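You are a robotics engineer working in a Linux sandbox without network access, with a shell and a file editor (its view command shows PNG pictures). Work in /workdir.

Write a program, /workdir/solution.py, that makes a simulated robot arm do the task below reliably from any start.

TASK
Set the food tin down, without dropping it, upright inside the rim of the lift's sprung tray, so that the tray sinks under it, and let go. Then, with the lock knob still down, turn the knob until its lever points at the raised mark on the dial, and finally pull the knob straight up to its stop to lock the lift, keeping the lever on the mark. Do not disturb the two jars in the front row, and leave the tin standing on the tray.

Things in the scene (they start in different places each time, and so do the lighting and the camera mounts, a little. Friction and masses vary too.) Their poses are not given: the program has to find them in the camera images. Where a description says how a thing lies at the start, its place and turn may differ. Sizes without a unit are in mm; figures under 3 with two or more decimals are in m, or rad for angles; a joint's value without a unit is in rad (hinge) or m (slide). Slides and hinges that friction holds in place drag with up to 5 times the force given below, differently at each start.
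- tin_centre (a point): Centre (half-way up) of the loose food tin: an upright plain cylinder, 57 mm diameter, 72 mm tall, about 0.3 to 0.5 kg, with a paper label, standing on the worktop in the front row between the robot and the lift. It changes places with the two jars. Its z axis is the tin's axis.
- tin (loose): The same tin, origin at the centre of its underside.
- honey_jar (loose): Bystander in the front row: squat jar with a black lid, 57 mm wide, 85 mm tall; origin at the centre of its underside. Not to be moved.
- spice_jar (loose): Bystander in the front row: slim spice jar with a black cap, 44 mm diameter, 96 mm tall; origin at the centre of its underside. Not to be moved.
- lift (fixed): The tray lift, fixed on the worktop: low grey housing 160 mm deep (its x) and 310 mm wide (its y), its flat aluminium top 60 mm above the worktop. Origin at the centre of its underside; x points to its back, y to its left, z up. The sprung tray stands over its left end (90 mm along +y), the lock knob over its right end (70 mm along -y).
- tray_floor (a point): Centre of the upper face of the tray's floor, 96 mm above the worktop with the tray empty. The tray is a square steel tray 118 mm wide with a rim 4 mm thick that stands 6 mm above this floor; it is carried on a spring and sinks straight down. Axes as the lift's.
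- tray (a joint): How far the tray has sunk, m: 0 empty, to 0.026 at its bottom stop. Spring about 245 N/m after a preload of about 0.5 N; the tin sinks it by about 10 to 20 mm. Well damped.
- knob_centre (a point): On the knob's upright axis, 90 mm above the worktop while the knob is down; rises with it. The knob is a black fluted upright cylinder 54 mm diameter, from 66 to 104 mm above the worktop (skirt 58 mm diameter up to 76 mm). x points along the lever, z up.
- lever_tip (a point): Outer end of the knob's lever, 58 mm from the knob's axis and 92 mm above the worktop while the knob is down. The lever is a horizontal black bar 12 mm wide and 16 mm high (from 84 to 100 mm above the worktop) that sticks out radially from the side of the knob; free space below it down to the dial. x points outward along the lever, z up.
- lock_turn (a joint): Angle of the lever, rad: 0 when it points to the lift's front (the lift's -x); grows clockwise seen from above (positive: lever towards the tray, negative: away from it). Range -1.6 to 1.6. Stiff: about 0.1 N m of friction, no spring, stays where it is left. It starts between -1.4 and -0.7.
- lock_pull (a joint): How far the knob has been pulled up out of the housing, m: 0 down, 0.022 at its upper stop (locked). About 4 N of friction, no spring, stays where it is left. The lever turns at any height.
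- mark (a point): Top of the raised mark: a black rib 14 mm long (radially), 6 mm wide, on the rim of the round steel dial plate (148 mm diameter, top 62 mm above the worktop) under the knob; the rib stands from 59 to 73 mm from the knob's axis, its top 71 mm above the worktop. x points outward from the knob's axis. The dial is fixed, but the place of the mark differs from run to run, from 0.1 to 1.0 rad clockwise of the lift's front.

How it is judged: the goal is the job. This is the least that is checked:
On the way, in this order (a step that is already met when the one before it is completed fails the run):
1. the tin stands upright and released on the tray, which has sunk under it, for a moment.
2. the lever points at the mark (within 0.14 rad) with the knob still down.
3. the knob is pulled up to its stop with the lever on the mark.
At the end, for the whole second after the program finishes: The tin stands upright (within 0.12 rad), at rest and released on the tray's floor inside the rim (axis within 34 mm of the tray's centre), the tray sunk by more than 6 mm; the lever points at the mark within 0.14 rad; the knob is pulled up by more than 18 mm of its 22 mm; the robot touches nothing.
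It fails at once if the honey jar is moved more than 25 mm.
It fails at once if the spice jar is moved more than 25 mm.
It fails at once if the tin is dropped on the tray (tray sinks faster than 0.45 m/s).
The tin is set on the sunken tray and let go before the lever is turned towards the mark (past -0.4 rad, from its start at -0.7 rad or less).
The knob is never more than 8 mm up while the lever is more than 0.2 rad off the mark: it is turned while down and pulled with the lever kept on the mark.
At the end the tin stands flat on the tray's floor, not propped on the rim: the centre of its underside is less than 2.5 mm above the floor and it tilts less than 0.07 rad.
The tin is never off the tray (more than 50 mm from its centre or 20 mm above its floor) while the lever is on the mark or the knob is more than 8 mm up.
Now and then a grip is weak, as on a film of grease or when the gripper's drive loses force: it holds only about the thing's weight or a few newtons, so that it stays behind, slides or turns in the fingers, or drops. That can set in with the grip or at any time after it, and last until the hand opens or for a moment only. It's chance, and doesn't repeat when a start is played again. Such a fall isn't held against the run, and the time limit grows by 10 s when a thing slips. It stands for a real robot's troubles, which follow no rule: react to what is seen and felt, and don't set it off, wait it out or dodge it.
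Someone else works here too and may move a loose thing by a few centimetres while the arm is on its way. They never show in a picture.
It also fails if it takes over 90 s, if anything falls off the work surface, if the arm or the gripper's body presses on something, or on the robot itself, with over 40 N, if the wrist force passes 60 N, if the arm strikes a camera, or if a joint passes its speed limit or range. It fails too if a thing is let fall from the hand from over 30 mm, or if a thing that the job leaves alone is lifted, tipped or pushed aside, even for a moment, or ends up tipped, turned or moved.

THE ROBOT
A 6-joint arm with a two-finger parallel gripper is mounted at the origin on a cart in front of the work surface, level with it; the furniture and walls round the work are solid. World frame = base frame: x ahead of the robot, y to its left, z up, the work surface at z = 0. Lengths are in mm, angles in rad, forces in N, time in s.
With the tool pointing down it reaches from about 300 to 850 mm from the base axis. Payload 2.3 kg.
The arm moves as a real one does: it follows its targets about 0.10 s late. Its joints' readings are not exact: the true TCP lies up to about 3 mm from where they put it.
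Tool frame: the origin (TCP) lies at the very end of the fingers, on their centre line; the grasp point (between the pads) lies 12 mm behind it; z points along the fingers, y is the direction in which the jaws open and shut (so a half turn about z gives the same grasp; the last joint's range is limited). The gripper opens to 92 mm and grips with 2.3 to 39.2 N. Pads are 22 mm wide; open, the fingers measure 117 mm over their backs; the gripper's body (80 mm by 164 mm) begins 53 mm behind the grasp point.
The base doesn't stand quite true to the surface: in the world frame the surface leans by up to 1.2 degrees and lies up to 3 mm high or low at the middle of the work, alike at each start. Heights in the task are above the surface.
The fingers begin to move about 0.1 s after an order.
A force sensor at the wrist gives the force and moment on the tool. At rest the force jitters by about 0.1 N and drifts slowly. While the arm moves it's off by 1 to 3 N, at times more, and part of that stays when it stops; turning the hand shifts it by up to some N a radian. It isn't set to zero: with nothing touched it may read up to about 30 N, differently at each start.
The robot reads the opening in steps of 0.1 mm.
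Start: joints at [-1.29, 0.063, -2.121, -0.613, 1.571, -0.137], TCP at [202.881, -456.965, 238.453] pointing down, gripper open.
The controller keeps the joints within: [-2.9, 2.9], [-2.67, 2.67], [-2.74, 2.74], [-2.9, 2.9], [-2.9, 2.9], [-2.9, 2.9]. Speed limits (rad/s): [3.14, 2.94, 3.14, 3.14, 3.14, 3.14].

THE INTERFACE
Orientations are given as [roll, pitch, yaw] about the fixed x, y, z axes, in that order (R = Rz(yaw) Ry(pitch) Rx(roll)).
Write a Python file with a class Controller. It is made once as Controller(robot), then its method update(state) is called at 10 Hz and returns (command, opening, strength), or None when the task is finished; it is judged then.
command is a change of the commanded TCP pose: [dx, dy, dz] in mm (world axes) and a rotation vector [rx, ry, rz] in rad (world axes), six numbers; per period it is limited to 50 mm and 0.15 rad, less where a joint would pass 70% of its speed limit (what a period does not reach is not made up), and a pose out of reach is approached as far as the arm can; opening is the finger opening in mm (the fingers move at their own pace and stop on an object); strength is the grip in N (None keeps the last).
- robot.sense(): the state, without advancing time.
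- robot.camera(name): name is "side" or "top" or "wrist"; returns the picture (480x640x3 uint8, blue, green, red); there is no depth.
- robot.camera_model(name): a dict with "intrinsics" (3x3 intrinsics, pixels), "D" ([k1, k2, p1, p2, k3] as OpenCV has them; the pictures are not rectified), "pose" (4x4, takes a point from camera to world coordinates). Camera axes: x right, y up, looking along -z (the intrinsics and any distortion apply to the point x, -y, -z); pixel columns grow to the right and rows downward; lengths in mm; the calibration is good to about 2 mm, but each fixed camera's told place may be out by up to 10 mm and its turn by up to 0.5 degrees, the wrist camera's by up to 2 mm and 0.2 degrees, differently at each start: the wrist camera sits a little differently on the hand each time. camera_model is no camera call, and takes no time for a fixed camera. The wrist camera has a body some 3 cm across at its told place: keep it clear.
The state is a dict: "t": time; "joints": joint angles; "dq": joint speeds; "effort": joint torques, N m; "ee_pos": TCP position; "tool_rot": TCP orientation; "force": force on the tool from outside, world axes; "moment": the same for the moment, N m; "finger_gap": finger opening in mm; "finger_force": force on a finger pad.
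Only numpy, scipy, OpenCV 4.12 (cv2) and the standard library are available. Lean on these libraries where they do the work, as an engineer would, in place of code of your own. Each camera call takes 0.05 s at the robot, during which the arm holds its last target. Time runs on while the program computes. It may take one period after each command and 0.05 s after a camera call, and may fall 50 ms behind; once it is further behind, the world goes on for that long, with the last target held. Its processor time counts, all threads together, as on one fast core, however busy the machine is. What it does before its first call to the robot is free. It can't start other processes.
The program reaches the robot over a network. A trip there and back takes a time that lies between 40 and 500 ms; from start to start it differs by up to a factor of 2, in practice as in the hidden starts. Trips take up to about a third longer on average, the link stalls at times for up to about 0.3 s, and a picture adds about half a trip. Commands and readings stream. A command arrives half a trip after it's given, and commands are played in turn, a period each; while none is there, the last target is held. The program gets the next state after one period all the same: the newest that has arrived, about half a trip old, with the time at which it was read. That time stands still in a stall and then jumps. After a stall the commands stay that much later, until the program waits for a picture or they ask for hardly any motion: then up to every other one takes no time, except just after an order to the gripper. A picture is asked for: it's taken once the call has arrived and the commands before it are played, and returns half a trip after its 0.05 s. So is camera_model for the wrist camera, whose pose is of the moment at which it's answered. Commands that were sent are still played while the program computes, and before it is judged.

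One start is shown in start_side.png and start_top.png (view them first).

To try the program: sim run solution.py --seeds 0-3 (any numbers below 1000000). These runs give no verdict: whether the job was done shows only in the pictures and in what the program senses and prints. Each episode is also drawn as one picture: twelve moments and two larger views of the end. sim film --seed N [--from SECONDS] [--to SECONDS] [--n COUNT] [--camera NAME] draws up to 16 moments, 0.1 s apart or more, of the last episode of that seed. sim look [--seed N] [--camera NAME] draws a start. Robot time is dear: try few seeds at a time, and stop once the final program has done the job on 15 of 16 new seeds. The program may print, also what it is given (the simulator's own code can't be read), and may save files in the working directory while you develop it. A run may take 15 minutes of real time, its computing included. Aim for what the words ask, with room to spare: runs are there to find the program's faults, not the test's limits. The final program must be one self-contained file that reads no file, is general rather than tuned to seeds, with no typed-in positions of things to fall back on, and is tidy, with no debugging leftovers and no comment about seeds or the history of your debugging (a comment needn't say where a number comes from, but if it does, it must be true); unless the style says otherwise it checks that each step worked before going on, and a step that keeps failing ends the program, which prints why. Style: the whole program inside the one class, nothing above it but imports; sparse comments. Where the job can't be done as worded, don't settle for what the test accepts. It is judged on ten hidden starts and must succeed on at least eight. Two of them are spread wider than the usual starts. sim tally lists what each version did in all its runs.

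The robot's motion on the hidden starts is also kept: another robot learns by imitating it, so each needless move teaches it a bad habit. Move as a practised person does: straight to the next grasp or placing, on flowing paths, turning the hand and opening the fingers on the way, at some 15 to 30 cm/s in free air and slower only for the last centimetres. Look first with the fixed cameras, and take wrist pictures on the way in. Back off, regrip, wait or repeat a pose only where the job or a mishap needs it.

View /workdir/start_side.png

View /workdir/start_top.png

```bash
cd /workdir; ls -la; sim --help; nproc; python3 -V
```

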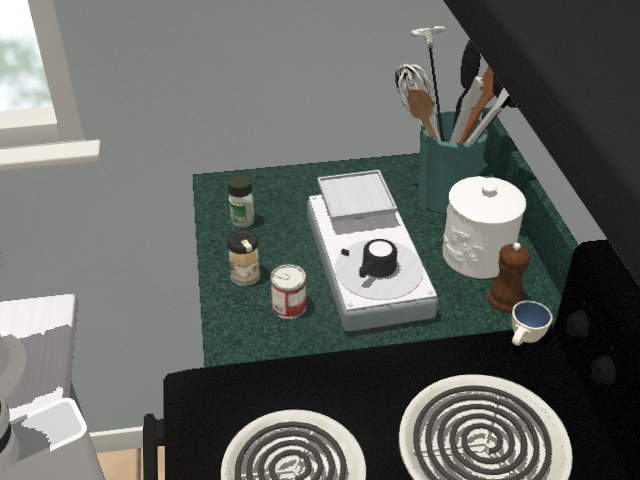

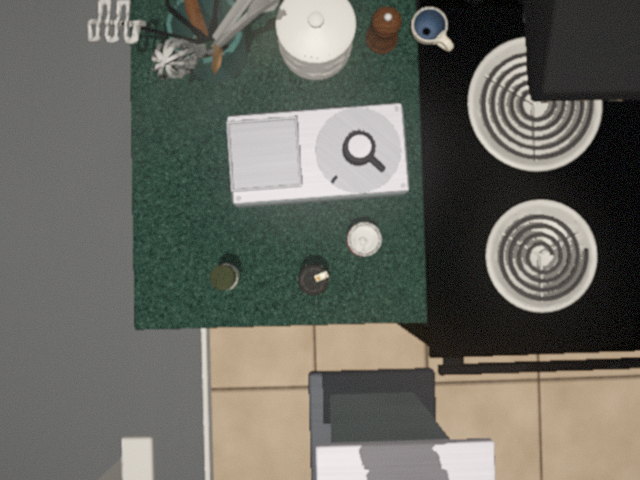

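```text
total 1000
drwxr-xr-x  3 agent agent   4096 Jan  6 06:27 .
drwxr-xr-x 23 root  root    4096 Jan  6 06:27 ..
drwxr-xr-x  2 agent agent   4096 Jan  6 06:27 pics
-rw-r--r--  1 agent agent 476990 Jan  1  1970 start_side.png
-rw-r--r--  1 agent agent 532311 Jan  1  1970 start_top.png
usage: sim [-h] {run,look,film,tally} ...

positional arguments:
  {run,look,film,tally}

options:
  -h, --help            show this help message and exit
4
Python 3.13.15
```

```bash
cd /workdir; for c in run look film tally; do sim $c --help; done; ls pics; python3 -c "import cv2,scipy,numpy;print(cv2.__version__,scipy.__version__,numpy.__version__)"; python3 -c "import matplotlib"
```

```text
usage: sim run [-h] [--seeds SEEDS] [--film] program

positional arguments:
  program

options:
  -h, --help     show this help message and exit
  --seeds SEEDS
  --film
usage: sim look [-h] [--seed SEED] [--camera CAMERA]

options:
  -h, --help       show this help message and exit
  --seed SEED
  --camera CAMERA
usage: sim film [-h] [--seed SEED] [--from START] [--to STOP] [--n N]
                [--camera CAMERA]

options:
  -h, --help       show this help message and exit
  --seed SEED
  --from START
  --to STOP
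  --n N
  --camera CAMERA
usage: sim tally [-h] [program]

positional arguments:
  program

options:
  -h, --help  show this help message and exit
4.12.0 1.16.1 2.3.5
Traceback (most recent call last):
  File "<string>", line 1, in <module>
    import matplotlib
ModuleNotFoundError: No module named 'matplotlib'
```

```bash
cd /workdir; for s in 1 2 3 4 5 6; do sim look --seed $s --camera top; done; sim look --seed 1 --camera wrist;sim look --seed 1; ls pics
```

```text
picture: /workdir/pics/look_1.png
picture: /workdir/pics/look_2.png
picture: /workdir/pics/look_3.png
picture: /workdir/pics/look_4.png
picture: /workdir/pics/look_5.png
picture: /workdir/pics/look_6.png
picture: /workdir/pics/look_7.png
picture: /workdir/pics/look_8.png
look_1.png
look_2.png
look_3.png
look_4.png
look_5.png
look_6.png
look_7.png
look_8.png
```

```bash
cd /workdir; python3 -c "
import cv2,numpy as np
I=[cv2.imread(f'pics/look_{i}.png') for i in range(1,9)]
print([i.shape for i in I])
cv2.imwrite('m.png',np.vstack([np.hstack(I[:3]),np.hstack(I[3:6])]))"
```

View /workdir/m.png

View /workdir/pics/look_7.png

View /workdir/pics/look_8.png

```text
[(480, 640, 3), (480, 640, 3), (480, 640, 3), (480, 640, 3), (480, 640, 3), (480, 640, 3), (480, 640, 3), (480, 640, 3)]
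```

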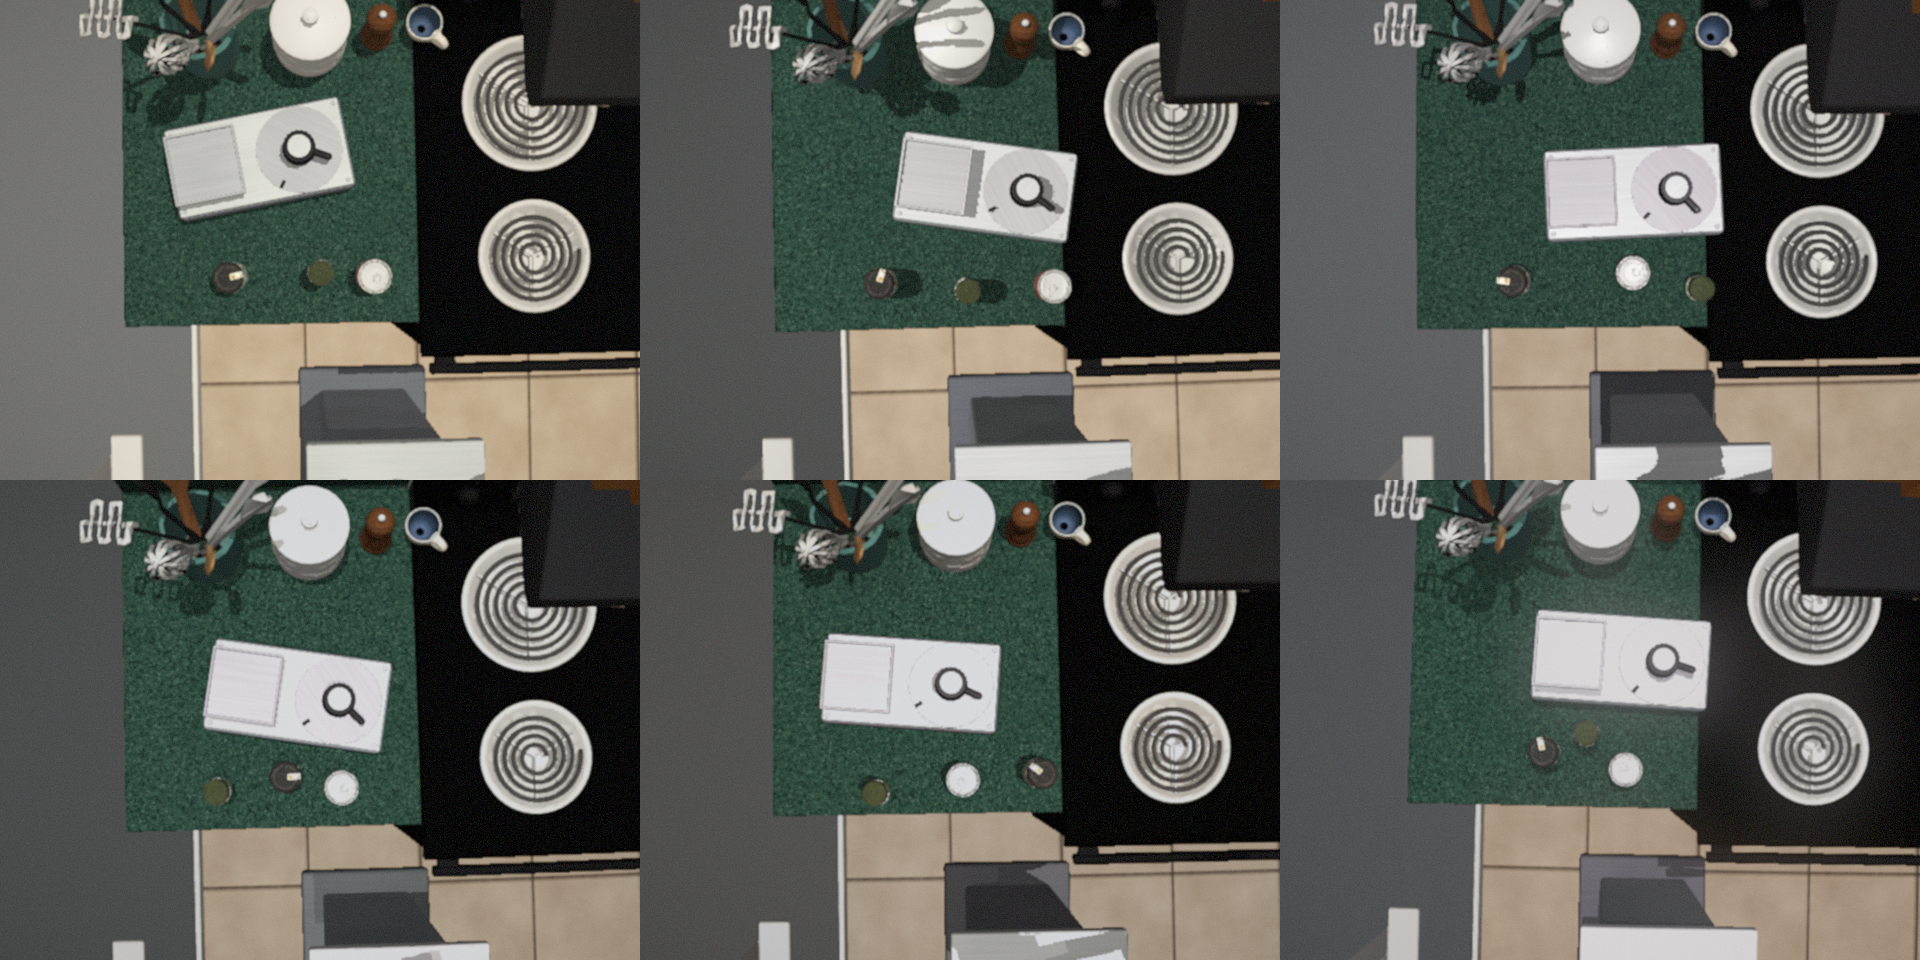

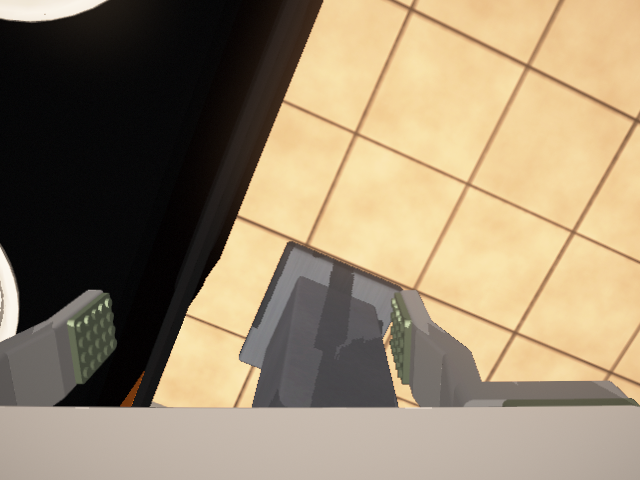

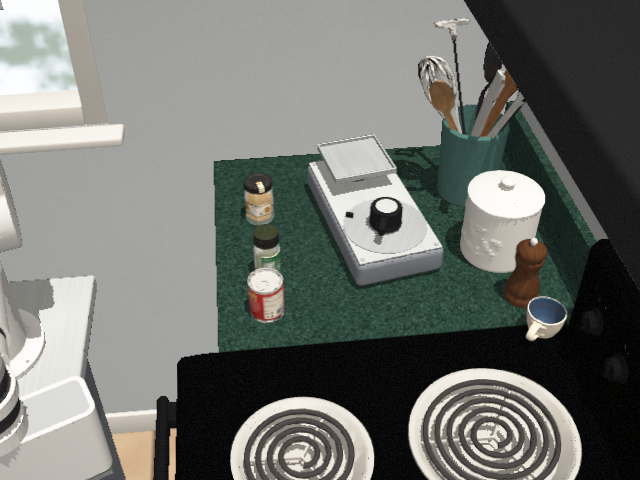

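```bash
cd /workdir; mkdir -p data; cat > probe.py <<'E'
import numpy as np, pickle, time, os
class Controller:
    def __init__(s, robot):
        s.r=robot
    def update(s, st):
        d={'st':st}
        for n in ('top','side','wrist'):
            d[n]=(s.r.camera(n), s.r.camera_model(n))
            print(n,s.r.sense()['t'])
        k=len(os.listdir('data'))
        pickle.dump(d,open(f'data/p{k}.pkl','wb'))
        np.set_printoptions(precision=3,suppress=True)
        print(k,st)
        for n in ('top','side','wrist'): print(n,d[n][1])
        return None
E
sim run probe.py --seeds 1-2; ls data
```

```text
seed 1: ran (2.16 s)
  peaks (forces smoothed over 0.04 s; joint_speed as a share of its limit): {'wrist_N': 0.02, 'joint_speed': 0.0}
  printed:
    top 0.1667
    side 0.4083
    wrist 0.8083
    1 {'t': 0.0, 'joints': array([-1.29 ,  0.063, -2.122, -0.613,  1.571, -0.137]), 'dq': array([-0.   ,  0.   , -0.001, -0.001,  0.001,  0.001]), 'effort': array([ -0.026, -18.378,  13.693,  -3.739,   0.043,   0.049]), 'ee_pos': array([ 202.75 , -456.503,  237.914]), 'tool_rot': array([-3.141,  0.002, -1.153]), 'force': array([ 1.42 , -9.111, -4.125]), 'moment': array([0.032, 0.009, 0.009]), 'finger_force': 0.0, 'finger_gap': 91.839}
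    top {'intrinsics': array([[784.591,   0.   , 311.516],
           [  0.   , 784.591, 232.352],
           [  0.   ,   0.   ,   1.   ]]), 'D': array([-0.076,  0.   ,  0.   ,  0.   ,  0.   ]), 'pose': array([[  -0.019,    0.999,   -0.035,  470.762],
           [  -1.   ,   -0.019,    0.005,  162.245],
           [   0.005,    0.035,    0.999, 1393.264],
           [   0.   ,    0.   ,    0.   ,    1.   ]])}
    side {'intrinsics': array([[771.267,   0.   , 309.941],
           [  0.   , 771.267, 236.36 ],
           [  0.   ,   0.   ,   1.   ]]), 'D': array([-0.072,  0.   ,  0.   ,  0.   ,  0.   ]), 'pose': array([[   0.994,    0.076,   -0.082,  427.579],
           [  -0.112,    0.658,   -0.745, -853.188],
           [  -0.003,    0.749,    0.662,  942.971],
           [   0.   ,    0.   ,    0.   ,    1.   ]])}
    wrist {'intrinsics': array([[489.926,   0.   , 328.986],
           [  0.   , 489.926, 235.752],
           [  0.   ,   0.   ,   1.   ]]), 'D': array([-0.027,  0.   ,  0.   ,  0.   ,  0.   ]), 'pose': array([[  -0.914,    0.393,    0.101,  206.475],
           [  -0.406,   -0.885,   -0.227, -528.059],
           [   0.   ,   -0.248,    0.969,  389.399],
           [   0.   ,    0.   ,    0.   ,    1.   ]])}
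seed 2: ran (1.99 s)
  peaks (forces smoothed over 0.04 s; joint_speed as a share of its limit): {'wrist_N': 0.02, 'joint_speed': 0.0}
  printed:
    top 0.2167
    side 0.3917
    wrist 0.65
    0 {'t': 0.0, 'joints': array([-1.29 ,  0.063, -2.122, -0.613,  1.571, -0.137]), 'dq': array([-0.   , -0.   ,  0.001, -0.   ,  0.001, -0.   ]), 'effort': array([ -0.037, -18.425,  13.665,  -3.747,  -0.01 ,  -0.038]), 'ee_pos': array([ 202.751, -456.503,  237.914]), 'tool_rot': array([-3.141,  0.002, -1.153]), 'force': array([ -0.372,  -3.467, -13.73 ]), 'moment': array([ 0.093, -0.202,  0.05 ]), 'finger_force': 0.0, 'finger_gap': 91.839}
    top {'intrinsics': array([[784.591,   0.   , 311.516],
           [  0.   , 784.591, 232.352],
           [  0.   ,   0.   ,   1.   ]]), 'D': array([-0.076,  0.   ,  0.   ,  0.   ,  0.   ]), 'pose': array([[  -0.03 ,    0.998,   -0.059,  460.309],
           [  -1.   ,   -0.03 ,   -0.003,  152.85 ],
           [  -0.004,    0.059,    0.998, 1426.542],
           [   0.   ,    0.   ,    0.   ,    1.   ]])}
    side {'intrinsics': array([[771.267,   0.   , 309.941],
           [  0.   , 771.267, 236.36 ],
           [  0.   ,   0.   ,   1.   ]]), 'D': array([-0.072,  0.   ,  0.   ,  0.   ,  0.   ]), 'pose': array([[   0.993,    0.079,   -0.092,  433.793],
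           [  -0.121,    0.625,   -0.771, -855.782],
           [  -0.004,    0.777,    0.63 ,  938.812],
           [   0.   ,    0.   ,    0.   ,    1.   ]])}
    wrist {'intrinsics': array([[489.926,   0.   , 328.986],
           [  0.   , 489.926, 235.752],
           [  0.   ,   0.   ,   1.   ]]), 'D': array([-0.027,  0.   ,  0.   ,  0.   ,  0.   ]), 'pose': array([[  -0.914,    0.393,    0.101,  206.477],
           [  -0.406,   -0.885,   -0.227, -528.061],
           [   0.   ,   -0.248,    0.969,  389.396],
           [   0.   ,    0.   ,    0.   ,    1.   ]])}
2 run
p0.pkl
p1.pkl
```

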